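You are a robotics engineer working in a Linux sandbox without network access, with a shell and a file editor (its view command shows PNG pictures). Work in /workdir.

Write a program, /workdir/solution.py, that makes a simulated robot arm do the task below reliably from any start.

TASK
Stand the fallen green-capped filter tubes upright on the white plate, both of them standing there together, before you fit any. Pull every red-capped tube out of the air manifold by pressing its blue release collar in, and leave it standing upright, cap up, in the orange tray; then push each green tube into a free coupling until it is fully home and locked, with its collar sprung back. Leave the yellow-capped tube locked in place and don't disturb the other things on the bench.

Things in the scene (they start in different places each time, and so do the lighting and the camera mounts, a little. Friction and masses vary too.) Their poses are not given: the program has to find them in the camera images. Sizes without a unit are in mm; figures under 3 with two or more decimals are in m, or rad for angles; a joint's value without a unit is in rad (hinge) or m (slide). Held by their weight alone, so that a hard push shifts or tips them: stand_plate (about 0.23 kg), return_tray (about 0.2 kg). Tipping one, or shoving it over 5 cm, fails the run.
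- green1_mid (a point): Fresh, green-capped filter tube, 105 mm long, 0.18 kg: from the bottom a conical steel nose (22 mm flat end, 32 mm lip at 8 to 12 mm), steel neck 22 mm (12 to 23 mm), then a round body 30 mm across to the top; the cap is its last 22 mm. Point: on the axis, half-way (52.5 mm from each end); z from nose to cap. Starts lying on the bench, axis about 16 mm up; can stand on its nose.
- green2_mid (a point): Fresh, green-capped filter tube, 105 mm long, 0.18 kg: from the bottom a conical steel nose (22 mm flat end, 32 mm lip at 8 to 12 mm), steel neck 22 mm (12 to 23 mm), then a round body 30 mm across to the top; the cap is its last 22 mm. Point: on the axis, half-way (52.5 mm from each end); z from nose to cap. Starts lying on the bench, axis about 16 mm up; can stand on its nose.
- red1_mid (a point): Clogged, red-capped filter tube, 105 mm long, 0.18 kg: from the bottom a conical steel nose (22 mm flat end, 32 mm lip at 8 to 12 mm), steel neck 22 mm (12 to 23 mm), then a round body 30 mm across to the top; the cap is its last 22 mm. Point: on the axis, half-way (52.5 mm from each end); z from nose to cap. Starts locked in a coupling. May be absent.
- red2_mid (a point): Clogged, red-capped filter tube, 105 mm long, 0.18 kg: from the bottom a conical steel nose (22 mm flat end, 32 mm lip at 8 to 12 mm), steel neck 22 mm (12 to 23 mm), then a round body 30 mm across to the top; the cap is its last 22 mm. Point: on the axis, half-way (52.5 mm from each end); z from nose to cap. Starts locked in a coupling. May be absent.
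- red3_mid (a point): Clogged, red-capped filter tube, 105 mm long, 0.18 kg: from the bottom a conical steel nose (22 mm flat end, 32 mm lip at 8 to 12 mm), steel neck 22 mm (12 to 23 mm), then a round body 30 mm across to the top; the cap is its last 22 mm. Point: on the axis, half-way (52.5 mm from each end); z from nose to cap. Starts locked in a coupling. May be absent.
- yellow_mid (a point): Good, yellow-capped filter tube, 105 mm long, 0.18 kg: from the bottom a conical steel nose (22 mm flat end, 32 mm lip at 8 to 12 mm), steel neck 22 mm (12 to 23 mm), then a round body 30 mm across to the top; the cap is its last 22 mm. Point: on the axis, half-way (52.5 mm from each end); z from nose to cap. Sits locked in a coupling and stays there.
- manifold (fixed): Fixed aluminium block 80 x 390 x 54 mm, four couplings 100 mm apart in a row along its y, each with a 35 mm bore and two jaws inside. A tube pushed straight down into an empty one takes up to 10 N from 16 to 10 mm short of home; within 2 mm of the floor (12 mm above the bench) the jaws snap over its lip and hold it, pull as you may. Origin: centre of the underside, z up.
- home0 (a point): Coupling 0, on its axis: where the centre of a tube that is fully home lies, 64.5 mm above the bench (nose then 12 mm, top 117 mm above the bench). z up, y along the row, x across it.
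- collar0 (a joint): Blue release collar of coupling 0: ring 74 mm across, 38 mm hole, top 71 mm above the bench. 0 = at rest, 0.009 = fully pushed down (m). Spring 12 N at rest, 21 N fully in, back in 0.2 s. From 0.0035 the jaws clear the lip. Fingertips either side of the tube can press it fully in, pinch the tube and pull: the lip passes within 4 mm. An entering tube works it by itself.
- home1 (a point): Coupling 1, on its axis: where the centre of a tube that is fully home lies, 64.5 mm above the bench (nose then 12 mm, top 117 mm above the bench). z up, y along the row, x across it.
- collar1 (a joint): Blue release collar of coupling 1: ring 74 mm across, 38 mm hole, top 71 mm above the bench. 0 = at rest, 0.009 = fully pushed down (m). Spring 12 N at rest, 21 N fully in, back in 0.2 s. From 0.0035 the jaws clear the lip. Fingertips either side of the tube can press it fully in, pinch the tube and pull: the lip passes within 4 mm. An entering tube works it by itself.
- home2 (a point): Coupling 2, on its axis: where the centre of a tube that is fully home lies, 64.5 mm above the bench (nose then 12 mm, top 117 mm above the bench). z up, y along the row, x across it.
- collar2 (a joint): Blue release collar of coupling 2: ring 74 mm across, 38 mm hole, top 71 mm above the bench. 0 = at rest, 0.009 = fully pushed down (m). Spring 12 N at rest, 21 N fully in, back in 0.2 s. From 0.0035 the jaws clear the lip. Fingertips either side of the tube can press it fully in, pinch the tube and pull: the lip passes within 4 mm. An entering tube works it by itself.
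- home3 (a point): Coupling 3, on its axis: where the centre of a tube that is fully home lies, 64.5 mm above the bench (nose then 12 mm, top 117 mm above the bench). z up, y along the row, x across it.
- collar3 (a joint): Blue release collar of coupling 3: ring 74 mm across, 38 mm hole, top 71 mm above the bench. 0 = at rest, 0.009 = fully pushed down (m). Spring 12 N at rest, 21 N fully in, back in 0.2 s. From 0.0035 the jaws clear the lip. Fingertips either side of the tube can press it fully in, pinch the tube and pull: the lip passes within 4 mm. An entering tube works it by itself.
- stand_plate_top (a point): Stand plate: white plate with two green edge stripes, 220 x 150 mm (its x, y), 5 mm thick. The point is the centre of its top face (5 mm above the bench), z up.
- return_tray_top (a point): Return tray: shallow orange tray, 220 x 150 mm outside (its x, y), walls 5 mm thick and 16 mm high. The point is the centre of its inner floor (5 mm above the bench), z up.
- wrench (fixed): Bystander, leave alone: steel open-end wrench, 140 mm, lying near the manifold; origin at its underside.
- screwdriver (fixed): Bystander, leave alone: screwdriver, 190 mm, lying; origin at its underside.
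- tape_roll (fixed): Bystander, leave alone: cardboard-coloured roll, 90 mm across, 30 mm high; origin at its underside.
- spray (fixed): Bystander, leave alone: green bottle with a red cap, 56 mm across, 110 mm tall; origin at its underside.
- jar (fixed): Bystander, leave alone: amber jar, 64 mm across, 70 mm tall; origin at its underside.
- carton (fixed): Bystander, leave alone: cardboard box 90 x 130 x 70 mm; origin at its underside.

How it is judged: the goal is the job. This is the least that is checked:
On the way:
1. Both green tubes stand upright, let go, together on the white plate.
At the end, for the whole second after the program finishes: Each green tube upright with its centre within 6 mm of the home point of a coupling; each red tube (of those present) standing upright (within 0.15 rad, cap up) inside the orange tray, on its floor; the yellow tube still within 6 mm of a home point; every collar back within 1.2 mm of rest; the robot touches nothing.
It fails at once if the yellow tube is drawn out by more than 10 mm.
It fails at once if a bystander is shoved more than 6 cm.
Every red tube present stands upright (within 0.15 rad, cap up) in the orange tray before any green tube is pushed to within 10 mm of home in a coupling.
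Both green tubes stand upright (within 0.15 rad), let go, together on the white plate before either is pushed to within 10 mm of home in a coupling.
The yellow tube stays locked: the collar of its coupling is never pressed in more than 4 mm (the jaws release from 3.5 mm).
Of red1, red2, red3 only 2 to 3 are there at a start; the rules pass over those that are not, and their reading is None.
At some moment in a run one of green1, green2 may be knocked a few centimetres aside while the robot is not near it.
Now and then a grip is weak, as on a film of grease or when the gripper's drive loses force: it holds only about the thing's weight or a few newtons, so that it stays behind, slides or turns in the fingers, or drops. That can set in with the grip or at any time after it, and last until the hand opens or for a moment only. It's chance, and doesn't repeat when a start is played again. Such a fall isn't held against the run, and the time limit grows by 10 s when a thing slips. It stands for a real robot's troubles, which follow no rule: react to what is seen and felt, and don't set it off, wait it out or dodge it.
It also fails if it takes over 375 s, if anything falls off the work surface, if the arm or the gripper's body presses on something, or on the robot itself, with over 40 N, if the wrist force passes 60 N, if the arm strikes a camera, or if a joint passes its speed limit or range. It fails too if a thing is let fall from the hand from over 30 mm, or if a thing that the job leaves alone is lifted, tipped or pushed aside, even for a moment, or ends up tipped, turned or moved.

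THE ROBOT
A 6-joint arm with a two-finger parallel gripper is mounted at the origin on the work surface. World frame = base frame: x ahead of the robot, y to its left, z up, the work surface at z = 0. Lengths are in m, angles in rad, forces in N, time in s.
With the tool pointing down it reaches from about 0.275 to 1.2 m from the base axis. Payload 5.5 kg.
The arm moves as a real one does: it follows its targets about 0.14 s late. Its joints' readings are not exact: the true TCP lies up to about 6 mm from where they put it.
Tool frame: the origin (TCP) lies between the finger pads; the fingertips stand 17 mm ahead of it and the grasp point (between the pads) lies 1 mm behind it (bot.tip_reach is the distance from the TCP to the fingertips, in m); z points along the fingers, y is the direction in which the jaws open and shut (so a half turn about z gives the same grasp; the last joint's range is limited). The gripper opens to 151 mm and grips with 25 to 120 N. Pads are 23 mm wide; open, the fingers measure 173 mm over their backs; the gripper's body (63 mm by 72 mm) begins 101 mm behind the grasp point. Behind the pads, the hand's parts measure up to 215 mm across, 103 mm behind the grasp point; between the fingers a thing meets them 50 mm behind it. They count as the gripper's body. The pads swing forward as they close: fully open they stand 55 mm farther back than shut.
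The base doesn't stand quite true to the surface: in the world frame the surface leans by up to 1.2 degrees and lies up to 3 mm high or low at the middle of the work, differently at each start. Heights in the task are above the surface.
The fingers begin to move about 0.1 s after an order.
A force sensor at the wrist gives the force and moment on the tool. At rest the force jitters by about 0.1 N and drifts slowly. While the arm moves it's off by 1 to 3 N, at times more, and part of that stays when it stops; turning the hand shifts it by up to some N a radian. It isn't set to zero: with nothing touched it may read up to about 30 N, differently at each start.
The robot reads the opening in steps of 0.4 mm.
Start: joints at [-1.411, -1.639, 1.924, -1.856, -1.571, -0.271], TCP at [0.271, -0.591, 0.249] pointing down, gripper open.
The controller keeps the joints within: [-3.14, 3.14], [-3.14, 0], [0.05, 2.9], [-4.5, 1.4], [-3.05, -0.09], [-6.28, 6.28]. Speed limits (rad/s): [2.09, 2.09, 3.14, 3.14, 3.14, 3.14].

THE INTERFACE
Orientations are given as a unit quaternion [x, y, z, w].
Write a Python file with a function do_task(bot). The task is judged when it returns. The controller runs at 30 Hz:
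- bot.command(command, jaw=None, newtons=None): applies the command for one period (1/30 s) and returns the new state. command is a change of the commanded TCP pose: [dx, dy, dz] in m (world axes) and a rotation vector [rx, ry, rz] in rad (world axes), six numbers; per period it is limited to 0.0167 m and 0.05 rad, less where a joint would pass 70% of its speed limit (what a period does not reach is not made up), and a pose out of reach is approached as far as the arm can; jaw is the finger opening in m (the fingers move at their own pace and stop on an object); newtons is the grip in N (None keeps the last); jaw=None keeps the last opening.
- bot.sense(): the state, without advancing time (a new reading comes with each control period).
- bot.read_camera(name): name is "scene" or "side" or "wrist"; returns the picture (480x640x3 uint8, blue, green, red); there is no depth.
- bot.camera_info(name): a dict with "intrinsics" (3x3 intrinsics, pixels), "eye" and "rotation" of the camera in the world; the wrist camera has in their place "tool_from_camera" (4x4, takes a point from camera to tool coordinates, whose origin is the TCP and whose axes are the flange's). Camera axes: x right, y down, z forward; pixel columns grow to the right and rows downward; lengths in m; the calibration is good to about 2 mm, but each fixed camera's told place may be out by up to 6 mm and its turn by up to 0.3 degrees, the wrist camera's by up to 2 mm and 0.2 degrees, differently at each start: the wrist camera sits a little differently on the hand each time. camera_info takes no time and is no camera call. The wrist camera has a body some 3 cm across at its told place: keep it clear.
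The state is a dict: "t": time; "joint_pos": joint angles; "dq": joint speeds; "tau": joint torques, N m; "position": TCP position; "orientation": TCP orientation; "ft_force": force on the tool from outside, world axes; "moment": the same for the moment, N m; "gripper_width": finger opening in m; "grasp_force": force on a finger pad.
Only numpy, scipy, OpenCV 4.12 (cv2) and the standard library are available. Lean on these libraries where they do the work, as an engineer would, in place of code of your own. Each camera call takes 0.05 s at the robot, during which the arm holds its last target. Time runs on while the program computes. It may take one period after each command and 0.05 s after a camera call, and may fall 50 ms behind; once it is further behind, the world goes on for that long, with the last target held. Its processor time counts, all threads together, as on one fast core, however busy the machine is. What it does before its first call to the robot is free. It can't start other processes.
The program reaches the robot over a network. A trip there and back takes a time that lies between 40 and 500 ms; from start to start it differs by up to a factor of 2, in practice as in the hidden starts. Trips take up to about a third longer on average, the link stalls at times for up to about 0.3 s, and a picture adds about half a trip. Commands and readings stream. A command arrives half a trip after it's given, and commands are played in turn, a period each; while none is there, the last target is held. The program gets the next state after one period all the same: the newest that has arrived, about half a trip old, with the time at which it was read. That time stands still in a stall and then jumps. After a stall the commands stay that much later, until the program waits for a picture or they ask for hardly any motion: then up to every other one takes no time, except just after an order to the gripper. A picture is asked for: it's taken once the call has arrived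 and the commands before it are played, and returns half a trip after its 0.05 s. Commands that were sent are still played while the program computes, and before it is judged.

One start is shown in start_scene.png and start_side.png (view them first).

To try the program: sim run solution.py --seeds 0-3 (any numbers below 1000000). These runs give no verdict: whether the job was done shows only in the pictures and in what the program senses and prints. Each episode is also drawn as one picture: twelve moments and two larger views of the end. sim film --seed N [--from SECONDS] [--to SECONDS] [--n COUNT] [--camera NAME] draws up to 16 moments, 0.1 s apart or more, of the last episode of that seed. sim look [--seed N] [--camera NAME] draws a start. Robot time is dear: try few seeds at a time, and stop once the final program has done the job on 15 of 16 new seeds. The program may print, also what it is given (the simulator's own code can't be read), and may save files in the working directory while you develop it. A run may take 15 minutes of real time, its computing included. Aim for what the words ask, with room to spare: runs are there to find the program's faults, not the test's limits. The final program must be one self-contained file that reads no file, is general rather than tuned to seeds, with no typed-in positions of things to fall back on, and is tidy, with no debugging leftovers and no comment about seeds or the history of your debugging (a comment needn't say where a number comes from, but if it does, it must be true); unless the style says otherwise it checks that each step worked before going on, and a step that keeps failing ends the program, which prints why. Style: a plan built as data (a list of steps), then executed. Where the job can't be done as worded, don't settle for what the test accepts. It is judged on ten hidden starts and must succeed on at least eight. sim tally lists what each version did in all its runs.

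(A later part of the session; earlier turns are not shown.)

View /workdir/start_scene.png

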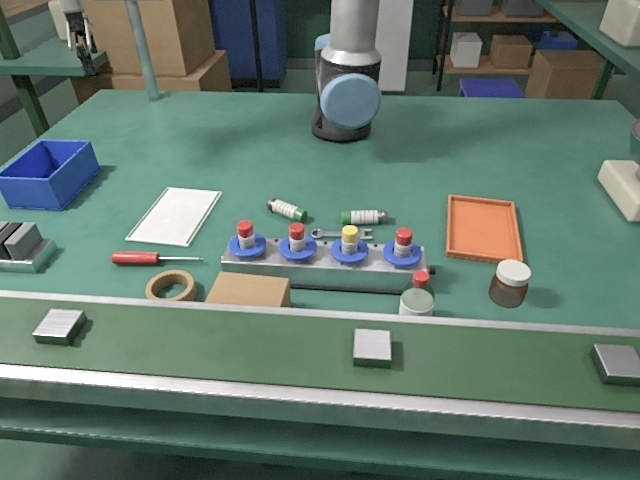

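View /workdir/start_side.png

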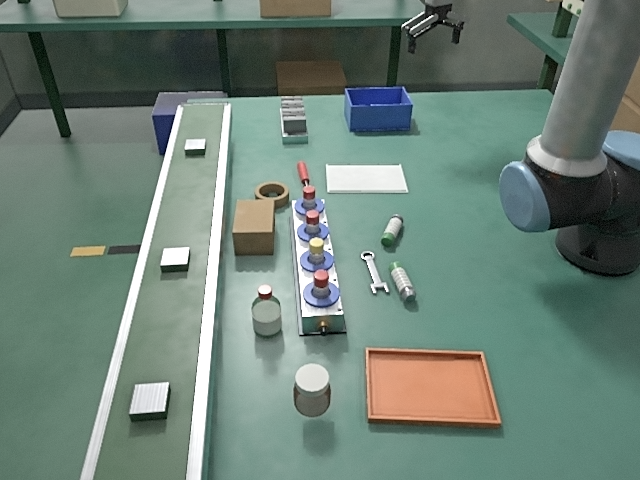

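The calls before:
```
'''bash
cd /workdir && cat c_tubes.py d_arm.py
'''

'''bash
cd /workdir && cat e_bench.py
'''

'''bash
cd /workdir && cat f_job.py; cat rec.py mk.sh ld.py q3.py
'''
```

```text
# ---------------------------------------------------------------------------- tubes in pictures

@dataclass
class TubePose:
    mid: np.ndarray
    axis: np.ndarray
    score: float = 0.0
    doubt: float = 0.0  # how much farther along its axis a held tube may be

    def at(self, from_nose):
        return self.mid + (from_nose - TUBE_LENGTH / 2) * self.axis

    def moved(self, matrix):
        return TubePose(transform(matrix, self.mid), matrix[:3, :3] @ self.axis, self.score)

    @property
    def tilt(self):
        return np.arccos(np.clip(self.axis[2], -1, 1))


def standing_at(point, nose_height):
    return TubePose(at_height(point, nose_height + TUBE_LENGTH / 2), UP)


def freedom(shifts=(), turns=()):
    """The ways a fit may vary a tube: typical changes of its mid-point and of its axis."""
    return np.array([[*s, 0, 0, 0] for s in shifts] + [[0, 0, 0, *t] for t in turns], dtype=float)


class TubeSight:
    """Finds tubes of one cap colour in a picture, by their cap, white body and dark rings."""

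    def __init__(self, image, camera, colour):
        self.camera = camera
        kernel = np.ones((5, 5), np.uint8)
        self.cap_mask = cv2.morphologyEx(colour_mask(image, colour), cv2.MORPH_CLOSE, kernel)
        self.cap = cv2.GaussianBlur(self.cap_mask, (0, 0), 1.0)
        self.shades = np.log(cv2.GaussianBlur(np.float32(image), (0, 0), 0.7) + 20)
        grey = np.float32(cv2.cvtColor(image, cv2.COLOR_BGR2GRAY)) + 1
        lines = 1 - grey / cv2.morphologyEx(grey, cv2.MORPH_CLOSE, kernel)
        self.lines = cv2.GaussianBlur(np.clip(lines / 0.25, 0, 1), (0, 0), 0.8)
        self.white = cv2.GaussianBlur(cv2.morphologyEx(colour_mask(image, "white"), cv2.MORPH_CLOSE, kernel),
                                      (0, 0), 1.5)

    def evidence(self, mids, axes):
        """For each pose, how well the cap's outline, the rings, the body and the cap's top rim fit (0 to 1)."""
        to_eye = self.camera.eye - mids
        along = (to_eye * axes).sum(axis=1, keepdims=True)
        radial = to_eye - along * axes
        distance = np.linalg.norm(radial, axis=1, keepdims=True)
        basis = np.stack([axes, radial / distance, np.cross(axes, radial / distance)], axis=1)
        limb = np.arccos(np.minimum(TUBE_RADIUS / distance, 1))

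        def wall(from_nose, angle, radius=TUBE_RADIUS):
            local = np.broadcast_arrays(from_nose - TUBE_LENGTH / 2, radius * np.cos(angle), radius * np.sin(angle))
            return self.camera.project(mids[:, None] + np.stack(local, axis=-1) @ basis)

        arc, sides = np.linspace(-0.9, 0.9, 9), np.tile([-1, 1], 3)
        top_arc = np.where(along > TUBE_LENGTH / 2, np.pi + (np.pi - limb) * arc, limb * arc)
        inset = 0.0006  # the cap's edges are rounded, and its colour fades towards them
        outline = np.hstack([wall(TUBE_LENGTH - 2 * inset, top_arc, TUBE_RADIUS - 1.5 * inset),
                             wall(CAP_START + inset, limb * arc),
                             wall(np.repeat([0.088, 0.094, 0.100], 2), limb * sides, TUBE_RADIUS - inset)])
        spokes = outline - outline.mean(axis=1, keepdims=True)
        near, far = 1.3 * unit(spokes), 0.35 * spokes
        filled = sample(self.cap, outline - far)
        contrast = np.linalg.norm(sample(self.shades, outline - near) - sample(self.shades, outline + near), axis=-1)
        cap = (0.3 * (filled - sample(self.cap, outline + far))
               + 0.25 * (sample(self.cap, outline - near) - sample(self.cap, outline + near))
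               + 0.45 * filled.mean(axis=1, keepdims=True) * (1 - np.exp(-contrast / 0.4)))

        heights, angles = np.repeat(RINGS, 5), limb * np.tile(np.linspace(-0.6, 0.6, 5), len(RINGS))
        between = wall(heights + 0.005, angles)
        rings = (sample(self.lines, wall(heights, angles)) - sample(self.lines, between)).mean(axis=1)

        heights = np.repeat([0.028, 0.048, 0.068], 2)
        flanks = (sample(self.white, wall(heights, limb * sides, TUBE_RADIUS - 0.002))
                  - sample(self.white, wall(heights, limb * sides, TUBE_RADIUS + 0.002)))
        body = (sample(self.white, between).mean(axis=1) + flanks.mean(axis=1)) / 2
        return np.stack([cap.mean(axis=1), rings, body, cap[:, :len(arc)].mean(axis=1)], axis=1)

    def score(self, mids, axes):
        return self.evidence(mids, axes) @ [1.0, 1.0, 0.4, 0.0]

    def cap_pixels(self):
        """Centres of the blobs of cap colour that are about the size of a cap."""
        _, _, stats, centres = cv2.connectedComponentsWithStats(np.uint8(self.cap_mask))
        full = (2 * TUBE_RADIUS * self.camera.intrinsics[0, 0] / self.camera.eye[2]) ** 2
        return [c for c, area in zip(centres[1:], stats[1:, cv2.CC_STAT_AREA]) if 0.2 < area / full < 4.5]

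    def shows(self, pose):
        cap, rings, _, rim = self.evidence(pose.mid[None], pose.axis[None])[0]
        if pose.tilt < UPRIGHT_TILT:
            return cap > 0.52 or (cap > 0.35 and rim > 0.7)
        return cap > 0.15 and rings > 0.25


def fit_tube(sights, guess, ways, population=160, rounds=9, reluctance=0.0):
    """Cross-entropy search for the pose that agrees best with the pictures.

    `reluctance` is the score that a typical change costs, for all the ways or for each.
    """
    random = np.random.default_rng(0)
    start = np.r_[guess.mid, guess.axis]
    best, spread = np.zeros(len(ways)), np.eye(len(ways))
    for _ in range(rounds):
        trials = np.vstack([best, random.multivariate_normal(best, spread, population)])
        poses = start + trials @ ways
        scores = np.mean([sight.score(poses[:, :3], unit(poses[:, 3:])) for sight in sights], axis=0)
        scores -= (reluctance * trials ** 2).sum(axis=1)
        elite = trials[np.argsort(-scores)[:population // 8]]
        spread = 0.8 * (elite - best).T @ (elite - best) / len(elite) + 0.1 * spread
        best = elite[0]
    pose = poses[scores.argmax()]
    return TubePose(pose[:3], unit(pose[3:]), scores.max())


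def best_of(sights, mids, axes):
    k = sum(sight.score(mids, axes) for sight in sights).argmax()
    return TubePose(mids[k], axes[k])


def fit_level(sights, guess):
    """Fit a tube that may have slid or turned on whatever it rests on."""
    turns = [] if guess.tilt < UPRIGHT_TILT else [0.08 * np.cross(UP, guess.axis)]
    return fit_tube(sights, guess, freedom(0.003 * np.eye(3)[:2], turns))


def fit_resting(sight, pixel, floor_at):
    """The tube, lying flat or standing, whose cap is seen at a pixel; None if it is something else."""
    cap_at = partial(sight.camera.point_at_height, pixel)
    foot = cap_at(CAP_MIDDLE + SITE_FLOOR)
    cap = cap_at(floor_at(cap_at(LYING_HEIGHT)) + LYING_HEIGHT)
    axes = heading(np.radians(np.arange(0, 360, 6)))
    guesses = [best_of([sight], cap - (CAP_MIDDLE - TUBE_LENGTH / 2) * axes, axes), standing_at(foot, floor_at(foot))]
    return next(filter(sight.shows, (fit_level([sight], guess) for guess in guesses)), None)


def fit_in_stereo(sights, near):
    """The tube, in any attitude, whose cap is seen in both pictures closest to a point, or None."""
    caps = []
    for pixels in product(*(sight.cap_pixels() for sight in sights)):
        matrices = [s.camera.intrinsics @ np.linalg.inv(s.camera.pose)[:3] for s in sights]
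        point = cv2.triangulatePoints(*matrices, *pixels)[:, 0]
        point = point[:3] / point[3]
        error = max(np.linalg.norm(s.camera.project(point) - pixel) for s, pixel in zip(sights, pixels))
        if error < 6 and -0.02 < point[2] < 0.2:
            caps.append(point)
    if not caps:
        return None
    cap = min(caps, key=lambda point: np.linalg.norm((point - near)[:2]))
    tilt, turn = np.meshgrid(np.radians(np.arange(0, 121, 7.5)), np.radians(np.arange(0, 360, 6)))
    axes = (np.sin(tilt)[..., None] * heading(turn) + np.cos(tilt)[..., None] * UP).reshape(-1, 3)
    caps = np.repeat([cap + dz * UP for dz in (-0.008, 0, 0.008)], len(axes), axis=0)
    axes = np.tile(axes, (3, 1))
    pose = best_of(sights, caps - (CAP_MIDDLE - TUBE_LENGTH / 2) * axes, axes)
    for size in (1.0, 0.5):
        ways = freedom(np.diag([0.002, 0.002, 0.005]), 0.12 * np.linalg.svd(pose.axis[None])[2][1:])
        ways[3:, :3] = -(CAP_MIDDLE - TUBE_LENGTH / 2) * ways[3:, 3:]
        pose = fit_tube(sights, pose, size * ways, population=240, rounds=10)
    # Only the rings can vouch for a tilt, and those of an upright tube hardly show from above.
    if pose.tilt > 2 * UPRIGHT_TILT and any(sight.shows(pose) for sight in sights):
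        return pose
    pose = TubePose(cap - (CAP_MIDDLE - TUBE_LENGTH / 2) * UP, UP)
    pose = fit_tube(sights, pose, freedom(np.diag([0.002, 0.002, 0.005])))
    return pose if any(sight.shows(pose) for sight in sights) else None


def fit_in_hand(sight, expected):
    """Pose of the held tube in tool coordinates: as expected, unless it has clearly slid or turned."""
    jaw = np.eye(3)[1]
    ray = unit((expected.mid - sight.camera.eye) * [1, 0, 1])
    play = [0.001 * np.cross(jaw, ray), 0.001 * jaw, 0.004 * ray]
    steady = fit_tube([sight], expected, freedom(play), rounds=6, reluctance=0.03)

    slides = np.arange(-0.07, 0.07, 0.001)[:, None]
    slid = best_of([sight], expected.mid + slides * expected.axis, np.tile(expected.axis, (len(slides), 1)))
    slid = fit_tube([sight], slid, freedom([*play, 0.002 * expected.axis]), reluctance=np.array([0.03, 0.03, 0.03, 0]))

    turn, along, aside = (g.reshape(-1, 1) for g in np.meshgrid(
        np.radians(np.arange(-90, 91, 6)), np.arange(-0.06, 0.061, 0.002), np.arange(-0.016, 0.017, 0.004)))
    axes = np.cos(turn) * expected.axis + np.sin(turn) * np.cross(jaw, expected.axis)
    turned = best_of([sight], along * axes + aside * np.cross(jaw, axes), axes)
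    turned = fit_tube([sight], turned, freedom(play, [0.08 * np.cross(jaw, turned.axis)]), population=240, rounds=12)
    DBG.append(("held", 0, expected, slid, turned)); print("   held %.2f | slid %5.1f %+.2f | turned %5.1f %+.2f" % (steady.score, (slid.mid-expected.mid)@expected.axis*1000, slid.score-steady.score, np.degrees(np.arcsin(np.cross(expected.axis,turned.axis)[1])), turned.score-max(slid.score,steady.score)))
    if turned.score > max(steady.score, slid.score) + 0.15 and turned.axis @ expected.axis < np.cos(0.1):
        return replace(turned, doubt=0.01)
    if slid.score > steady.score + 0.15:
        return replace(slid, doubt=0.004)
    return replace(expected, doubt=max(expected.doubt, min(abs((slid.mid - expected.mid) @ expected.axis), 0.02)))


# ---------------------------------------------------------------------------- arm

class Arm:
    """Streams hand poses to the robot, and reads its senses, in the bench frame."""

    def __init__(self, bot):
        self.bot = bot
        self.state = bot.sense()
        self.sent = self.reported()
        self.pose = pose_of(self.sent)
        self.zero, self.picture_times, self.span = np.zeros(3), [], SPAN_ACROSS
        self.wrist_info = bot.camera_info("wrist")
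        self.calibration = Calibration(np.eye(4), np.array(self.wrist_info["tool_from_camera"]))
        self.zero = self.force

    def reported(self):
        return frame(Rotation.from_quat(self.state["orientation"]), self.state["position"])

    def recalibrate(self, calibration):
        self.calibration, yaw = calibration, self.pose[5]
        self.pose = pose_of(np.linalg.inv(calibration.bench) @ self.sent)
        self.pose[5] = yaw + wrap(self.pose[5] - yaw)

    @property
    def position(self):
        return transform(np.linalg.inv(self.calibration.bench), np.array(self.state["position"]))

    @property
    def opening(self):
        return self.state["gripper_width"]

    @property
    def force(self):
        return np.array(self.state["ft_force"]) @ self.calibration.bench[:3, :3] - self.zero

    @property
    def delay(self):
        """Time from a command to the reading that shows it: a trip over the link plus the arm's lag."""
        return max(np.median(self.picture_times) - 0.05, 0.06) / 1.5 + 0.18

    @property
    def compliance(self):
        """How far the hand gives per newton from below: more at a long reach, and when it leans."""
        return 5.7e-5 * np.hypot(*self.pose[:2]) + 5e-5 * np.sin(np.hypot(*self.pose[3:5])) ** 2

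    def send(self, pose, jaw=None, newtons=None):
        target = self.calibration.bench @ hand_frame(pose)
        turn = Rotation.from_matrix(target[:3, :3] @ self.sent[:3, :3].T).as_rotvec()
        self.state = self.bot.command(np.r_[target[:3, 3] - self.sent[:3, 3], turn], jaw=jaw, newtons=newtons)
        self.pose, self.sent = np.array(pose), target

    def hold(self, periods):
        for _ in range(periods):
            self.send(self.pose)

    def move(self, goal, speed=0.35, jaw=None):
        """A straight move with smooth ends, slow enough for every joint. Does not wait for the arm."""
        start, change = self.pose, goal - self.pose
        wrists = np.array([transform(hand_frame(start + u * change), -WRIST_SETBACK * UP)[:2]
                           for u in np.linspace(0, 1, 9)])
        sweep = 8 * np.max(np.linalg.norm(np.diff(wrists, axis=0), axis=1) / np.linalg.norm(wrists[1:], axis=1))
        cruise = max(np.linalg.norm(change[:3]) / speed, np.linalg.norm(change[3:]) / 1.35,
                     np.linalg.norm(change[3:5]) / 0.8, sweep / 0.9)
        ramp = np.hanning(int(np.clip(cruise / PERIOD, 4, 12)) + 2)
        rates = np.convolve(np.ones(int(cruise / PERIOD) + 1), ramp[1:-1])
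        for u in np.cumsum(rates) / rates.sum():
            self.send(start + u * change, jaw)

    def settle(self):
        """Wait until the readings show the arm at rest; make up any shortfall that is not due to contact."""
        for period in range(90):
            self.hold(1)
            error = np.linalg.norm(self.position - self.pose[:3])
            overdue = period * PERIOD > self.delay + 0.6
            if np.abs(self.state["dq"]).max() < 0.01 and (error < 0.0003 or overdue):
                break
        if error > 0.002 and np.linalg.norm(self.force) < 12.0:
            goal, self.sent = self.pose, self.reported()
            self.recalibrate(self.calibration)
            self.move(goal, 0.1)
            self.catch_up()

    def catch_up(self):
        """Wait until the readings show the effect of every command given so far."""
        self.hold(int(self.delay / PERIOD) + 4)

    def tare(self):
        """Zero the force reading with the arm at rest, first lifting off anything it has run into."""
        self.settle()
        for _ in range(3):
            if self.force[2] > 12.0 and self.position[2] > self.pose[2] + 0.0003:
                self.go_to(self.position + 0.003 * UP)
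                self.settle()
        readings = []
        for _ in range(3):
            self.hold(1)
            readings.append(self.force)
        self.zero = self.zero + np.mean(readings, axis=0)

    def feel(self, direction, distance, limit, lead=None, comply=False):
        """Advance until a force over the limit is met; returns where that was, or None at the end.

        The arm is stiff and the readings are late, so the command runs at most `lead` ahead of
        the last reading; by default, little enough for a hard stop. With `comply` the hand also
        gives way to sideways force.
        """
        start, advance, aside, compliance = self.pose, 0.0, np.zeros(3), self.compliance
        lead = lead or BUMP * compliance
        pace, creep = lead / self.delay * PERIOD, 12.0 * compliance * PERIOD
        before = self.position
        for _ in range(int(3 * max(distance, 0) / pace) + 120):
            resistance = -self.force @ direction
            lateral = self.force + resistance * direction
            if resistance > limit or np.linalg.norm(lateral) > 25:
                return (before + self.position) / 2
            reached = (self.position - start[:3]) @ direction
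            if advance == distance and reached + max(resistance, 0) * compliance > distance - 0.25 * lead:
                break
            advance = min(np.clip(reached + lead, advance + creep, advance + pace), distance)
            excess = np.linalg.norm(lateral) - 3.0 - 0.5 * abs(resistance)
            if comply and excess > 0:
                aside += unit(lateral) * excess * compliance * PERIOD / self.delay
            before = self.position
            self.send(shifted(start, advance * direction + aside))
        return None

    def go_to(self, point, speed=0.1):
        self.move(np.r_[point, self.pose[3:]], speed)

    def open(self, width):
        self.send(self.pose, width)
        for _ in range(90):
            self.hold(1)
            if abs(self.opening - width) < 0.002:
                return
        raise StepFailed("the jaws do not open")

    def close(self, span):
        """Close the jaws on something of a given width and wait until they have stopped."""
        start, widths, self.span = self.opening, {}, span
        self.send(self.pose, 0.0, GRIP)
        for _ in range(90):
            self.hold(1)
            widths[self.state["t"]] = self.opening
            recent = list(widths.values())[-5:]
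            if max(recent) < start - 0.002 and np.ptp(recent) < 0.0005:
                return

    @property
    def holds_tube(self):
        return self.span / 2 < self.opening < self.span + 0.007

    def picture(self, name):
        asked = self.state["t"]
        image = self.bot.read_camera(name)
        self.state = self.bot.sense()
        self.picture_times.append(self.state["t"] - asked)
        return image

    def fixed_view(self, name):
        info = self.bot.camera_info(name)
        pose = frame(Rotation.from_quat(info["rotation"]), info["eye"])
        return View(self.picture(name), np.array(info["intrinsics"]), pose, on_wrist=False)

    def wrist_view(self):
        self.settle()
        image = self.picture("wrist")
        return View(image, np.array(self.wrist_info["intrinsics"]), self.reported(), on_wrist=True)
```

```text
# ---------------------------------------------------------------------------- what is on the bench

@dataclass(eq=False)
class Tube:
    """A tube as last seen or left; `certain` is false once it may have ended up some other way."""
    name: str
    colour: str
    pose: TubePose
    certain: bool = True


@dataclass
class Grasp:
    hand: np.ndarray
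    opening: float
    span: float
    depth: float = None  # least reach of the fingertips below a fallen tube's axis

    @property
    def swing(self):
        """How far the fingertips advance as the jaws close."""
        return tip_reach(self.span) - tip_reach(self.opening)

    def spheres(self):
        """Spheres for the hand both open and closed, with the fingertips equally far in."""
        (wide, radii), (closed, _) = hand_spheres(self.opening), hand_spheres(self.span)
        return transform(self.hand, np.vstack([wide + self.swing * UP, closed])), np.tile(radii, 2)


def hand_spheres(opening):
    """Centres (tool frame) and radii of spheres that stand for the hand; the fingertips are points."""
    inner, tip = opening / 2, tip_reach(opening)
    rows = [(x, side * (inner + y), tip, 0.0) for side in (-1, 1)
            for x in (-PAD_HALF, 0, PAD_HALF) for y in (0, FINGER_THICKNESS / 2, FINGER_THICKNESS)]
    for side, x in product((-1, 1), (-0.007, 0.007)):
        rows += [(x, side * (inner + 0.0055), tip - 0.012, 0.005), (x, side * (inner + 0.0055), tip - 0.028, 0.006),
                 (x, side * (inner + 0.012), tip - 0.045, 0.010), (x, side * (inner + 0.017), tip - 0.066, 0.016),
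                 (x, side * (inner / 2 + 0.025), -0.09, 0.020)]
    rows += [(0, 0, -z, 0.05) for z in (0.14, 0.19, 0.25)] + [(0.087, 0.018, -0.206, 0.025), (0, 0, -0.35, 0.08)]
    rows = np.array(rows)
    return rows[:, :3], rows[:, 3]


def tube_spheres(pose):
    return np.array([pose.at(s) for s in np.linspace(0.012, TUBE_LENGTH - 0.012, 6)]), np.full(6, LIP_RADIUS)


class Layout:
    """Manifold, plate and tray, and the free room among them."""

    def __init__(self, places):
        self.frames = {name: flat_frame(place) for name, place in places.items()}
        self.places = places
        manifold = self.frames["manifold"]
        self.couplings = [transform(manifold, np.array([x, 0, 0])) for x in COUPLING_OFFSETS]
        self.along = manifold[:3, 0]
        self.inward = -manifold[:3, 1] * np.sign(manifold[:3, 1] @ manifold[:3, 3])
        self.aisle = manifold[:3, 3] + 0.2 * self.inward

        walls = [(side * (SITE_HALF - TRAY_WALL / 2) * across, np.where(across, TRAY_WALL / 2, SITE_HALF))
                 for side in (-1, 1) for across in np.eye(2)]
        self.blocks = [("manifold", (0, 0), MANIFOLD_HALF, COLLAR_TOP), ("plate", (0, 0), SITE_HALF, SITE_FLOOR),
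                       ("tray", (0, 0), SITE_HALF, SITE_FLOOR)] + [("tray", *wall, TRAY_RIM) for wall in walls]

        # The room is the bench round these three things and from there towards the robot. Outside
        # it, whatever has not been seen to be empty counts as filled to the tallest bystander's height.
        signs = np.array([[1, 1], [1, -1], [-1, 1], [-1, -1]])
        corners = np.vstack([transform(self.frames[name], np.c_[signs * (half + 0.03), np.zeros(4)])
                             for name, _, half, _ in self.blocks[:3]])
        self.room = ConvexHull(np.vstack([corners, corners + 0.2 * self.inward])[:, :2]).equations

    def local(self, name, points):
        return transform(np.linalg.inv(self.frames[name]), points)

    def on_site(self, name, point, margin=0.0):
        return (np.abs(self.local(name, point)[:2]) < SITE_HALF - margin).all()

    def coupling_at(self, point):
        distances = [np.linalg.norm((point - coupling)[:2]) for coupling in self.couplings]
        return int(np.argmin(distances)) if min(distances) < 0.012 else None

    def floor_at(self, point):
        if self.coupling_at(point) is not None:
            return HOME_NOSE
        return SITE_FLOOR if self.on_site("plate", point) or self.on_site("tray", point) else 0.0

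    def depth_in_room(self, points):
        return -(points[..., :2] @ self.room[:, :2].T + self.room[:, 2]).max(axis=-1)

    def bystander_gaps(self, points):
        return np.maximum(self.depth_in_room(points), points[:, 2] - TALLEST_BYSTANDER)

    def bare_floor(self, image, camera):
        """Mask of the pixels of a wrist picture that show bench, plate or tray."""
        mask = colour_mask(image, "bench")
        for name in ("plate", "tray"):
            outline = camera.project(transform(self.frames[name], SHAPES[name].points))
            inside = cv2.fillConvexPoly(np.zeros_like(mask), cv2.convexHull(np.int32(outline)), 1)
            mask = np.maximum(mask, inside * colour_mask(image, SHAPES[name].colour))
        mask[CLEAR_VIEW_ROWS:] = 0
        return cv2.morphologyEx(mask, cv2.MORPH_CLOSE, np.ones((7, 7)))

    def gaps(self, points, tubes, mind_bystanders=True):
        """Distance of each point from the bench and from everything on it."""
        gaps = [points[:, 2]]
        for name, centre, half, top in self.blocks:
            beyond = np.abs(self.local(name, points) - [*centre, 0]) - [*half, top]
            gaps.append(np.linalg.norm(np.maximum(beyond, 0), axis=1) + np.minimum(beyond.max(axis=1), 0))
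        for tube in tubes:
            offset = points - tube.pose.mid
            along = offset @ tube.pose.axis
            radial = np.linalg.norm(offset - along[:, None] * tube.pose.axis, axis=1)
            beyond = np.c_[np.abs(along) - TUBE_LENGTH / 2, radial - LIP_RADIUS]
            gaps.append(np.linalg.norm(np.maximum(beyond, 0), axis=1) + np.minimum(beyond.max(axis=1), 0))
        if mind_bystanders:
            gaps.append(self.bystander_gaps(points))
        return np.min(gaps, axis=0)


def reachable(hand):
    wrist = transform(hand, -WRIST_SETBACK * UP)
    return -hand[2, 2] > np.cos(MAX_SWING) and np.hypot(*wrist[:2]) > WRIST_MIN_RADIUS
```

```text
# ---------------------------------------------------------------------------- the job

class Job:
    """The robot's knowledge of the bench, and the actions that the steps of the plan are made of."""

    def __init__(self, bot):
        self.arm = Arm(bot)
        self.layout, self.tubes = None, []
        self.views, self.looked_from = deque(maxlen=4), None

    def coloured(self, colour):
        return [tube for tube in self.tubes if tube.colour == colour]

    def others(self, tube):
        return [other for other in self.tubes if other is not tube]

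    # ------------------------------------------------------------------------ moving

    def pose_for(self, hand):
        """The pose of a hand frame, with the yaw that takes the least turning."""
        pose, yaw = pose_of(hand), self.arm.pose[5]
        pose[5] = yaw + wrap(pose[5] - yaw)
        if abs(pose[5]) > YAW_LIMIT:
            pose[5] = wrap(pose[5])
        return pose

    def row_yaw(self):
        """The nearer of the two yaws at which the jaws open along the row of couplings."""
        yaws = wrap(bearing(self.layout.inward) + np.array([0, np.pi]))
        yaws = [yaw for yaw in np.r_[yaws, yaws - 2 * np.pi, yaws + 2 * np.pi] if abs(yaw) < YAW_LIMIT]
        return min(yaws, key=lambda yaw: abs(yaw - self.arm.pose[5]))

    def travel(self, goal, jaw=None):
        """Take the empty hand to a pose, over everything on the bench."""
        arm = self.arm
        if arm.pose[2] < TRAVEL_HEIGHT - 0.005:
            arm.go_to(at_height(arm.pose, TRAVEL_HEIGHT), 0.25)
        above = shifted(goal, max(TRAVEL_HEIGHT - goal[2], 0) * UP)
        arm.move(above, jaw=jaw)
        if jaw is not None and goal[2] < above[2]:
            arm.open(jaw)
        if goal[2] < above[2]:
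            arm.move(goal, 0.2)

    def clearance(self, hand, tube, held):
        """Least gap between the hand, with the tube it holds, and everything else."""
        centres, radii = map(np.concatenate, zip(hand_spheres(self.arm.span), tube_spheres(held)))
        return (self.layout.gaps(transform(hand, centres), self.others(tube)) - radii).min()

    def carry(self, tube, held, goal):
        """Take the held tube to a pose by the lowest clear route, checking that it stays in the hand."""
        start, reach = self.arm.pose, np.linalg.norm(held.at(0))
        for height, detour in product((HOVER, 0.085, 0.135), (False, True)):
            ends = [shifted(pose, max(height + reach - pose[2], 0) * UP) for pose in (start, goal)]
            vias = [shifted(pose, 0.1 * self.layout.inward) for pose in ends
                    if self.layout.coupling_at(pose[:3]) is not None]
            route = [ends[0], *(vias if detour else []), ends[1]]
            if all(self.clearance(hand_frame(a + u * (b - a)), tube, held) > 0.01
                   for a, b in zip(route, route[1:]) for u in np.linspace(0, 1, 16)):
                break
        for pose in [*route, goal]:
            if np.abs(pose - self.arm.pose).max() > 0.0005:
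                self.arm.move(pose, 0.22)
                self.check_held(tube)
                tube.pose = held.moved(hand_frame(pose))

    def let_go(self):
        self.arm.open(self.arm.span + JAW_CLEAR - SPAN_ACROSS)
        self.arm.go_to(at_height(self.arm.pose, max(TRAVEL_HEIGHT, self.arm.pose[2])), 0.2)

    # ------------------------------------------------------------------------ looking

    def sight(self, view, colour):
        return TubeSight(view.image, view.camera(self.arm.calibration), colour)

    def look_at(self, point, height=TRAVEL_HEIGHT, aside=0.0, yaw=None, jaw=JAW_CLEAR):
        """A wrist picture with the point ahead of the fingers, and a little slant on upright things."""
        yaw = self.arm.pose[5] if yaw is None else yaw
        ahead = 0.025 if point[2] > 0.04 else 0.055
        spot = at_height(point, height) - ahead * heading(yaw) + aside * heading(yaw + np.pi / 2)
        spot[:2] *= max(1.0, (WRIST_MIN_RADIUS + 0.04) / np.hypot(*spot[:2]))
        self.travel(hand_pose(spot, yaw), jaw)
        self.views.append(self.arm.wrist_view())
        self.looked_from = self.arm.pose
        return self.views[-1]

    def seen_empty(self, centres, radii):
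        """Whether bare floor was seen behind every one of these spheres in the latest pictures."""
        points = centres[:, None] + (radii + 0.003)[:, None, None] * heading(np.arange(6.0) * np.pi / 3)
        cameras = [view.camera(self.arm.calibration) for view in self.views]
        bare = [sample(self.layout.bare_floor(view.image, camera), camera.project(points)) > 0.5
                for view, camera in zip(self.views, cameras)]
        return np.any(bare, axis=0).all()

    def unclaimed(self, view, colour, claimed):
        """Tubes of a colour in a picture, other than those at the claimed poses."""
        sight = self.sight(view, colour)
        taken = [sight.camera.project(pose.at(CAP_MIDDLE)) for pose in claimed]
        found = [fit_resting(sight, pixel, self.layout.floor_at) for pixel in sight.cap_pixels()
                 if all(np.linalg.norm(pixel - other) > 18 for other in taken)]
        # From above, a bottle's cap passes for a standing tube; bystanders are outside the room.
        return [pose for pose in found
                if pose and (pose.tilt > UPRIGHT_TILT or self.layout.depth_in_room(pose.mid) > 0)]

    def notice_strays(self, view, tube):
        """Note a fallen tube seen where none was known; returns whether there was one."""
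        loose = [other for other in self.coloured(tube.colour) if other is not tube and self.in_coupling(other) is None]
        for pose in self.unclaimed(view, tube.colour, [known.pose for known in self.coloured(tube.colour)]):
            if loose and pose.tilt > UPRIGHT_TILT and np.linalg.norm(pose.mid - tube.pose.mid) > 0.025:
                stray = min(loose, key=lambda other: np.linalg.norm(other.pose.mid - pose.mid))
                print(f"{stray.name} has moved")
                stray.pose = pose
                return True
        return False

    def search(self, colour, near, claimed):
        """Yield the tubes seen from a series of places over the bench, nearest to a point first."""
        layout = self.layout
        spots = [layout.aisle + a * layout.along + b * layout.inward
                 for a, b in product((0, -0.33, 0.33), (0.0, -0.2, 0.15, -0.36))]
        for spot in [near] + sorted(spots, key=lambda spot: np.linalg.norm((spot - near)[:2])):
            view = self.look_at(at_height(spot, 0.0), SURVEY_HEIGHT, jaw=JAW_WIDE)
            found = self.unclaimed(view, colour, claimed)
            yield from sorted(found, key=lambda pose: np.linalg.norm(pose.mid - near))

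    def confirm(self, tube):
        """The tube's exact pose, if a single picture shows it as it was left."""
        view = self.views[-1]
        pixels = view.camera(self.arm.calibration).project(np.array([tube.pose.at(0.03), tube.pose.at(TUBE_LENGTH)]))
        in_couplings = self.layout.coupling_at(tube.pose.mid) is not None
        reusable = (self.looked_from is self.arm.pose and self.arm.pose[2] < SURVEY_HEIGHT and not in_couplings
                    and ((pixels > 40) & (pixels < [600, CLEAR_VIEW_ROWS - 25])).all())
        for fresh in ([False, True] if reusable else [True]):
            if fresh:
                view = self.look_at(tube.pose.mid, yaw=self.row_yaw() if in_couplings else None)
            sight = self.sight(view, tube.colour)
            pose = fit_level([sight], fit_level([sight], tube.pose))
            if sight.shows(pose) and (pose.tilt < UPRIGHT_TILT or pose.score > 1.35):
                return pose
        return None

    def measure(self, tube, rough):
        """The tube's pose from two pictures, however it stands, leans or lies."""
        height = max(TRAVEL_HEIGHT, rough.at(TUBE_LENGTH)[2] + 0.065)
        sights = [self.sight(self.look_at(rough.mid, height, aside), tube.colour) for aside in (0.07, -0.07)]
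        pose = fit_in_stereo(sights, rough.at(CAP_MIDDLE))
        if pose is None or any(np.linalg.norm(pose.mid - other.pose.mid) < 0.02 for other in self.others(tube)):
            return None
        floor = self.layout.floor_at(pose.mid)
        if pose.tilt < UPRIGHT_TILT:
            nose = pose.at(0)[2]
            on_manifold = (np.abs(self.layout.local("manifold", pose.mid)[:2]) < MANIFOLD_HALF).all()
            return standing_at(pose.mid, nose if on_manifold and nose > HOME_NOSE + 0.005 else floor)
        if abs(pose.axis[2]) < 0.1 and pose.mid[2] < floor + LYING_HEIGHT + 0.007:
            return fit_level(sights, TubePose(at_height(pose.mid, floor + LYING_HEIGHT), heading(bearing(pose.axis))))
        return pose

    def find(self, tube):
        """Search the bench for a tube and measure it, following it if it is still rolling."""
        claimed = [other.pose for other in self.others(tube)]
        for rough in self.search(tube.colour, tube.pose.mid, claimed):
            for _ in range(3):
                pose = self.measure(tube, rough)
                if pose:
                    return pose
                rough = next(iter(self.unclaimed(self.views[-1], tube.colour, claimed)), None)
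                if rough is None:
                    break
        raise StepFailed(f"{tube.name} is nowhere to be seen")

    def locate(self, tube):
        """Bring the tube's pose up to date, searching the bench for it if need be."""
        pose = self.confirm(tube) if tube.certain else None
        if pose is None and self.layout.coupling_at(tube.pose.mid) is not None:
            pose = self.measure(tube, standing_at(tube.pose.mid, HOME_NOSE))
        if pose is None:
            pose = self.find(tube)
        tube.pose, tube.certain = pose, True

    def coupling_in(self, view, index):
        """The centre of a coupling as its collar shows it in a close picture."""
        camera, centre = view.camera(self.arm.calibration), self.layout.couplings[index]
        _, pixels, _ = find_edges(SHAPES["manifold"], self.layout.places["manifold"], view, camera, 5)
        rim = np.array([camera.point_at_height(p, COLLAR_TOP)[:2] for p in pixels]).reshape(-1, 2)
        rim = rim[np.linalg.norm(rim - centre[:2], axis=1) < COLLAR_RADIUS + 0.008]
        if len(rim) < 10:
            return centre
        fit = least_squares(lambda x: np.r_[np.linalg.norm(rim - x[:2], axis=1) - x[2], x[2] - COLLAR_RADIUS],
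                            [*centre[:2], COLLAR_RADIUS], loss="soft_l1", f_scale=0.0003)
        return at_height(fit.x, 0.0)

    def check_held(self, tube):
        if not self.arm.holds_tube:
            self.let_go()
            raise StepFailed(f"{tube.name} is not in the hand")

    def see_held(self, tube, held):
        """Take a picture; returns it and the tube's pose in the hand, which may have slipped."""
        view = self.arm.wrist_view()
        self.check_held(tube)
        if self.arm.span == SPAN_ENDWISE:
            return view, held
        sight = TubeSight(view.image, Camera(view.intrinsics, self.arm.calibration.mount), tube.colour)
        seen = fit_in_hand(sight, held)
        DBG[-1] = ("held", self.arm.state["t"]) + DBG[-1][2:]
        if not np.array_equal(seen.mid, held.mid):
            print(f"{tube.name} has shifted in the fingers")
        return view, seen

    # ------------------------------------------------------------------------ taking and putting

    def grip(self, tube, span):
        """Close on the tube; returns its pose in tool coordinates."""
        arm, opening = self.arm, self.arm.opening
        tube.certain = False
        arm.close(span)
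        if arm.holds_tube and arm.state["grasp_force"] < GRIP / 2:
            print(f"the grip on {tube.name} feels weak; gripping again")
            arm.open(opening)
            arm.close(span)
        self.check_held(tube)
        held = tube.pose.moved(np.linalg.inv(hand_frame(np.r_[arm.position, arm.pose[3:]])))
        squared_up = held.axis * ([1, 0, 1] if span == SPAN_ACROSS else [0, 1, 0])
        return TubePose(held.mid * [1, 0, 1], unit(squared_up))

    def grasps(self, pose):
        """Yield ways to grasp a tube, best first."""
        def hand_at(point, jaw, fingers):
            return frame(Rotation.from_matrix(np.c_[np.cross(jaw, fingers), jaw, fingers]), point)

        openings = (JAW_CLEAR, JAW_SNUG)
        if pose.tilt < UPRIGHT_TILT:
            for turn, opening in product(np.radians([0, 30, -30, 60, -60, 90]), openings):
                yield Grasp(hand_frame(hand_pose(pose.at(GRIP_AT_TOP), self.arm.pose[5] + turn)), opening, SPAN_ACROSS)
            return

        # The hand leans so as to share the tube's tilt between picking it up and standing it up.
        # Where there is no room for that it points straight down, and the tube is first laid aside.
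        across = unit(np.cross(UP, pose.axis))
        for angle, depth in [(pose.tilt / 2, 0.008), (pose.tilt / 2 + 0.1, 0.008), (pose.tilt, 0.002)]:
            fingers = Rotation.from_rotvec(-angle * across).apply(-pose.axis)
            places = (0.055, 0.068, 0.044) if angle > 0.5 else (GRIP_AT_TOP, CAP_MIDDLE)
            for side, from_nose, opening in product((1, -1), places, openings):
                yield Grasp(hand_at(pose.at(from_nose), side * across, fingers), opening, SPAN_ACROSS, depth)

        # Close alongside something, the hand leans away from it and takes the tube by its ends,
        # or else by its sides near whichever end is free.
        if abs(pose.axis[2]) > 0.3:
            return
        down = np.cross(across, pose.axis)
        for roll, side in product((0, 0.3, -0.3, 0.55, -0.55), (1, -1)):
            fingers = Rotation.from_rotvec(roll * pose.axis).apply(down)
            point = pose.mid + (TUBE_RADIUS - tip_reach(SPAN_ENDWISE)) * fingers
            yield Grasp(hand_at(point, side * pose.axis, fingers), SPAN_ENDWISE + 0.018, SPAN_ENDWISE, 0.003)
        for roll, from_nose, side in product((0, 0.15, -0.15, 0.3, -0.3), (0.055, 0.075, 0.035, 0.09), (1, -1)):
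            jaw, fingers = Rotation.from_rotvec(roll * pose.axis).apply([side * across, down])
            yield Grasp(hand_at(pose.at(from_nose), jaw, fingers), JAW_SNUG, SPAN_ACROSS, 0.003 + 0.03 * abs(roll))

    def raised_clear(self, grasp, tube, margin):
        """Raise a grasp until it and the way in are clear; returns whether it still holds the tube then."""
        centres, radii = grasp.spheres()
        most = 0.0 if grasp.depth is None else tube.pose.mid[2] - centres[radii == 0, 2].min() - grasp.depth
        if tube.pose.axis[2] > 0.3:
            most = 0.0
        centres = np.vstack([centres - back * grasp.hand[:3, 2] for back in (0, 0.02, 0.04, 0.065)])
        radii = np.tile(radii, 4)
        needed = radii + np.where(radii > 0.012, 0.008 + margin, margin)
        jaw = grasp.hand[:3, 1]
        for rise in np.arange(0, most + 1e-6, 0.001)[:, None] * unit(UP - jaw[2] * jaw):
            raised = centres + rise
< truncated lines 271-382 >
...tube on the site or, if this grasp cannot, lays it on the open bench."""
        offsets = [(0.055, 0), (-0.055, 0)] if site == "plate" else [(0.065, 0), (0, 0), (-0.065, 0)]
        offsets += list(product((0.07, -0.07, 0.035, -0.035, 0), (0.035, -0.035)))
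        slots = [transform(self.layout.frames[site], np.array([x, y, SITE_FLOOR])) for x, y in offsets]
        lay_bys = [self.layout.aisle + a * self.layout.inward + b * self.layout.along
                   for a, b in product((0.01, 0.08), (0, -0.13, 0.13))]
        options = []
        for spots, upright in ((slots, True), (lay_bys, False)):
            spots = [spot for spot in spots if self.vacant(spot, tube, 0.036 if upright else 0.07)][:5] or spots
            for rank, hand in self.placings(held, spots, upright):
                if reachable(hand):
                    centres, radii = hand_spheres(self.arm.span + JAW_CLEAR - SPAN_ACROSS)
                    gaps = self.layout.gaps(transform(hand, centres), self.others(tube)) - radii
                    tight, pose = gaps[radii > 0.012].min(), self.pose_for(hand)
                    cramped = max(0.008 - (gaps.min() if upright else tight), 0.0)
                    turning = np.linalg.norm(pose[3:] - self.arm.pose[3:])
                    cost = 2 * rank + 0.3 * turning - 60 * min(tight, 0.035) + (0 if upright else 20) + 1e4 * cramped
                    options.append((cost, pose, upright))
        return min(options, key=lambda option: option[0])[1:]

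    def put(self, tube, held, site):
        """Carry the held tube over, set it down by feel and let go."""
        arm = self.arm
        for _ in range(3):
            goal, upright = self.choose_placing(tube, held, site)
            self.carry(tube, held, shifted(goal, HOVER * UP))
            planned, (view, held) = held, self.see_held(tube, held)
            tube.pose = held.moved(hand_frame(arm.pose))
            if not self.notice_strays(view, tube) and held.axis @ planned.axis > np.cos(0.05):
                break
        goal = shifted(goal, planned.moved(hand_frame(goal)).mid - held.moved(hand_frame(goal)).mid)
        standoff = 0.006 + held.doubt
        arm.move(shifted(goal, standoff * UP), 0.1)
        arm.tare()
        tube.pose = held.moved(hand_frame(goal))
        self.check_held(tube)
        touch = arm.feel(-UP, 2 * standoff + 0.003, 4.0)
        print("   put", goal, None if touch is None else (touch-goal[:3])*1000)
        if touch is not None:
            arm.go_to(at_height(arm.pose, touch[2]))
        self.let_go()
        tube.certain = True
        if not upright:
            raise StepFailed(f"{tube.name} was laid aside, to be taken with a better grip")
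        tube.pose = standing_at(tube.pose.mid, SITE_FLOOR)

    def push_home(self, tube, held):
        """Push the held tube, already in line with its coupling, to the floor and tug it to test the lock."""
        arm = self.arm

        def short_of_home():
            return held.moved(hand_frame(arm.pose)).at(0)[2] - HOME_NOSE

        stop = None
        for short, lead in ((0.022 + held.doubt, 0.006), (0.005 + held.doubt, 0.003), (-0.009, None)):
            if stop is None and short_of_home() > short:
                stop = arm.feel(-UP, short_of_home() - short, 21.0, lead, comply=True)
        print("   pushed", short_of_home()*1000, stop, arm.force)
        locked = False
        if stop is not None:
            arm.go_to(at_height(arm.pose, stop[2]))
            arm.catch_up()
            locked = short_of_home() < 0.008 and arm.feel(UP, 0.005, 7.0) is not None
            arm.go_to(at_height(arm.pose, stop[2] + 0.0007))
        tube.pose = standing_at(arm.pose, HOME_NOSE)
        self.let_go()
        if not locked:
            raise StepFailed(f"{tube.name} has not locked")
        tube.certain = True

    # ------------------------------------------------------------------------ steps

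    def survey(self):
        """Find manifold, plate, tray and tubes, and calibrate the bench plane and the wrist camera."""
        arm, told = self.arm, self.arm.calibration
        views = [arm.fixed_view(name) for name in ("scene", "side")]
        rough = {name: match_shape(shape, views, told, *WORK_AREA, 0.005, np.radians(np.arange(0, 180, 5)))
                 for name, shape in SHAPES.items()}
        first, last = sorted(("plate", "tray"), key=lambda name: np.linalg.norm(rough[name][:2] - arm.pose[:2]))
        across = rough["manifold"][2] - np.pi / 2
        # Turning the hand about its own axis over the manifold shows where the camera sits on it.
        stations = [(first, SURVEY_HEIGHT, 0.05, 0.0)]
        stations += [("manifold", 0.21, 0.0, across + turn) for turn in (0, np.pi / 2, np.pi)]
        stations += [(last, SURVEY_HEIGHT, 0.05, np.pi)]
        sightings = []
        for name, height, ahead, yaw in stations:
            self.travel(hand_pose(at_height(rough[name], height) - ahead * heading(yaw), yaw), JAW_WIDE)
            view, yaws = arm.wrist_view(), rough[name][2] + np.radians(np.arange(-8, 9))
            sightings.append((name, view, match_shape(SHAPES[name], [view], told, rough[name][:2],
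                                                      (0.03, 0.03), 0.002, yaws)))
        calibration, places = adjust_layout(sightings, told.mount)
        print("   cal", calibration.bench[2], (calibration.mount-told.mount)[:3,3]*1000, places)
        arm.recalibrate(calibration)
        self.layout, self.tubes = Layout(places), []

        over_manifold = [view for name, view, _ in sightings if name == "manifold"]
        for coupling, colour in product(self.layout.couplings, ("red", "yellow")):
            cap = at_height(coupling, HOME_NOSE + TUBE_LENGTH) + 0.006 * heading(np.arange(6.0))
            share = [sample(colour_mask(v.image, colour), v.camera(calibration).project(cap[None])).mean()
                     for v in over_manifold]
            if np.median(share) > 0.5:
                name = f"{colour} tube {len(self.coloured(colour)) + 1}"
                self.tubes.append(Tube(name, colour, standing_at(coupling, HOME_NOSE)))

        greens = []
        for pose in self.search("green", self.layout.aisle, greens):
            greens.append(pose)
            if len(greens) == 2:
                break
        if len(greens) < 2 or len(self.coloured("red")) < 2 or len(self.coloured("yellow")) != 1:
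            raise StepFailed("not every tube can be seen")
        self.tubes += [Tube(f"green tube {k + 1}", "green", pose) for k, pose in enumerate(greens)]

    def stands_on(self, tube, site):
        return tube.pose.tilt < UPRIGHT_TILT and self.layout.on_site(site, tube.pose.mid, 0.017)

    def in_coupling(self, tube):
        return self.layout.coupling_at(tube.pose.mid) if tube.pose.tilt < UPRIGHT_TILT else None

    def stand(self, tube, site):
        """Stand a tube on the plate or in the tray, from wherever it is."""
        self.locate(tube)
        if self.stands_on(tube, site):
            return
        self.notice_strays(self.views[-1], tube)
        index = self.in_coupling(tube)
        locked = index is not None and tube.pose.at(0)[2] < HOME_NOSE + 0.009
        held = self.unlock(tube, index) if locked else self.pick(tube)
        if index is not None:
            held = self.draw_clear(tube, held)
        self.put(tube, held, site)
        self.locate(tube)
        if not self.stands_on(tube, site):
            raise StepFailed(f"{tube.name} does not stand on the {site} yet")

    def check_standing(self, colour, site):
        """See all tubes of a colour standing on their site together; stand up any that has fallen."""
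        tubes = sorted(self.coloured(colour), key=lambda tube: np.linalg.norm(tube.pose.mid - self.arm.pose[:3]))
        for tube in tubes:
            self.locate(tube)
            if not self.stands_on(tube, site):
                self.stand(tube, site)
                raise StepFailed(f"{tube.name} had to be stood up again")

    def fit(self, tube):
        """Push a green tube into a free coupling until it is locked."""
        arm = self.arm
        self.locate(tube)
        if tube.pose.tilt > UPRIGHT_TILT:
            self.stand(tube, "plate")
        index = self.in_coupling(tube)
        held = self.pick(tube)
        if index is None:
            taken = [self.in_coupling(other) for other in self.others(tube)]
            index = min((k for k in range(len(COUPLING_OFFSETS)) if k not in taken),
                        key=lambda k: np.linalg.norm(self.layout.couplings[k] - tube.pose.mid))
            above = at_height(self.layout.couplings[index], COLLAR_TOP + HOVER)
            self.carry(tube, held, self.hand_holding(held, above))
            view, held = self.see_held(tube, held)
            if held.axis @ -UP < np.cos(0.1) or held.at(TUBE_LENGTH)[2] > 0.0:
                self.put(tube, held, "plate")
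                raise StepFailed(f"{tube.name} had to be set down to take a new grip")
            centre = self.coupling_in(view, index)
            print("   coupling", (centre-self.layout.couplings[index])*1000)
            arm.move(self.hand_holding(held, at_height(centre, COLLAR_TOP + 0.004 + held.doubt)), 0.1)
            arm.tare()
            self.check_held(tube)
        self.push_home(tube, held)

    def hand_holding(self, held, nose):
        """Pose, at the present yaw, that holds the tube upright with its nose at a point."""
        lean = np.arctan2(held.axis[0], -held.axis[2])
        hand = hand_frame(hand_pose(nose, self.arm.pose[5])) @ frame(Rotation.from_euler("y", lean), np.zeros(3))
        hand[:3, 3] -= hand[:3, :3] @ held.at(0)
        return self.pose_for(hand)

    def check_fitted(self):
        """See the green and yellow tubes home in their couplings; fit again any green one that is not."""
        for tube in self.coloured("green") + self.coloured("yellow"):
            self.locate(tube)
            if self.in_coupling(tube) is None or abs(tube.pose.at(0)[2] - HOME_NOSE) > 0.005:
                if tube.colour == "green":
                    self.fit(tube)
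                raise StepFailed(f"{tube.name} was not home")


# ---------------------------------------------------------------------------- the plan

@dataclass
class Step:
    title: str
    action: Callable
    arguments: tuple = ()


def build_plan(job):
    greens, reds = job.coloured("green"), job.coloured("red")
    check_plate = Step("check the plate", job.check_standing, ("green", "plate"))
    check_tray = Step("check the tray", job.check_standing, ("red", "tray"))
    return [
        *(Step(f"stand {tube.name} on the plate", job.stand, (tube, "plate")) for tube in greens),
        check_plate,
        *(Step(f"move {tube.name} to the tray", job.stand, (tube, "tray")) for tube in reds),
        check_tray,
        check_plate,
        *(Step(f"fit {tube.name}", job.fit, (tube,)) for tube in greens),
        Step("check the manifold", job.check_fitted),
        check_tray,
    ]


def execute(job, plan):
    """Run the steps in turn, trying each again if it fails; returns whether all were done."""
    for step in plan:
        for _ in range(ATTEMPTS):
            try:
                step.action(*step.arguments)
                print(f"{job.arm.state['t']:5.1f} s  done: {step.title}")
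                break
            except StepFailed as failure:
                print(f"{job.arm.state['t']:5.1f} s  {step.title}: {failure}")
        else:
            print(f"giving up: '{step.title}' failed {ATTEMPTS} times")
            return False
    return True


def do_task(bot):
    job = Job(bot)
    if execute(job, [Step("survey the bench", job.survey)]) and execute(job, build_plan(job)):
        print("the job is done")
    job.arm.hold(10)

import pickle as _pk, time as _tm
np.set_printoptions(precision=4,suppress=True,linewidth=200)
class _Rec:
    def __init__(s,bot): s.b=bot; s.log=[]; s.pics=[]; s.tip_reach=bot.tip_reach; s.p=np.array(bot.sense()['position']); s.jaw=None
    def command(s,c,jaw=None,newtons=None):
        st=s.b.command(c,jaw=jaw,newtons=newtons); s.p=s.p+c[:3]
        if jaw is not None: s.jaw=jaw
        s.log.append(np.r_[st['t'],s.p,st['position'],st['ft_force'],st['gripper_width'],st['grasp_force'],s.jaw or 0,st['moment'],st['joint_pos']]); return st
    def sense(s): return s.b.sense()
    def camera_info(s,n): return s.b.camera_info(n)
    def read_camera(s,n):
        im=s.b.read_camera(n); s.pics.append((n,im if 0 else im,s.b.sense(),s.b.camera_info(n))); return im
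_do=do_task
def do_task(bot):
    r=_Rec(bot); key='%04d'%(int(abs(bot.sense()['ft_force'][0])*1e4)%10000); print('KEY',key)
    try: _do(r)
    finally: _pk.dump((np.array(r.log),[(n,cv2.imencode('.png',im)[1] if len(r.pics)<100 else cv2.imencode('.jpg',im,[1,97])[1],s,i) for n,im,s,i in r.pics],globals().get('DBG')),open(f'/workdir/d/r{key}.pkl','wb'))
cat a_head.py b_vision.py c_tubes.py d_arm.py e_bench.py f_job.py > full.py
(cat full.py; echo "DBG=[];ATTEMPTS=${1:-4}"; cat rec.py) > dev.py
import sys,pickle,numpy as np,cv2,full
sys.modules['program']=full
from full import *
np.set_printoptions(precision=4,suppress=True,linewidth=200)
def load(k):
    l,p,D=pickle.load(open(f'd/r{k}.pkl','rb'))
    return l,[(n,im if im.ndim==3 else cv2.imdecode(im,1),s,i) for n,im,s,i in p],D
def views(k):
    l,p,D=load(k)
    V=[View(im,i['intrinsics'],frame(Rotation.from_quat(s['orientation']),s['position']),True) for n,im,s,i in p[2:]];T=[v[2]['t'] for v in p[2:]]
    F=[View(im,i['intrinsics'],frame(Rotation.from_quat(i['rotation']),i['eye']),False) for n,im,s,i in p[:2]]
    told=Calibration(np.eye(4),p[2][3]['tool_from_camera'])
    r={n:match_shape(s,F,told,*WORK_AREA,0.005,np.radians(np.arange(0,180,5))) for n,s in SHAPES.items()}
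    a,b=sorted(('plate','tray'),key=lambda n:r[n][1])
    S=[(n,v,match_shape(SHAPES[n],[v],told,r[n][:2],(.03,.03),.002,r[n][2]+np.radians(np.arange(-8,9)))) for n,v in zip([a]+['manifold']*3+[b],V)]
    cal,pl=adjust_layout(S,told.mount)
    return T,V,cal,Layout(pl),D

from ld import *
from multiprocessing import Pool
import io,contextlib
cv2.setNumThreads(1);full.DBG=[]
ST=pickle.load(open('d/st.pkl','rb'));IH=pickle.load(open('d/ih2.pkl','rb'))
def st(i):
    k,t,im,cam,c,col,h,_=ST[i];s=TubeSight(im,cam,col);q=fit_level([s],fit_level([s],standing_at(c,.012)));return *s.evidence(q.mid[None],q.axis[None])[0][[0,3]],np.linalg.norm((q.mid-c)[:2])*1000
def ih(i):
    k,t,im,K,M,h,col=IH[i];b=io.StringIO()
    with contextlib.redirect_stdout(b): r=fit_in_hand(TubeSight(im,Camera(K,M),col),h)
    return '%s %.0f %s %s'%(k,t,col[0],b.getvalue().strip())+(' <<<' if not np.array_equal(r.mid,h.mid) else ''),r.doubt>.004 or not np.array_equal(r.mid,h.mid)
with Pool(4) as p: A=np.array(p.map(st,range(len(ST))));B=p.map(ih,range(len(IH)))
for col in('green','red','yellow'):
    m=[s[5]==col for s in ST];print(col,np.percentile(A[m],[0,10,50,100],axis=0).T.round(2).tolist())
for s,f in B:
    if f: print(s)
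```

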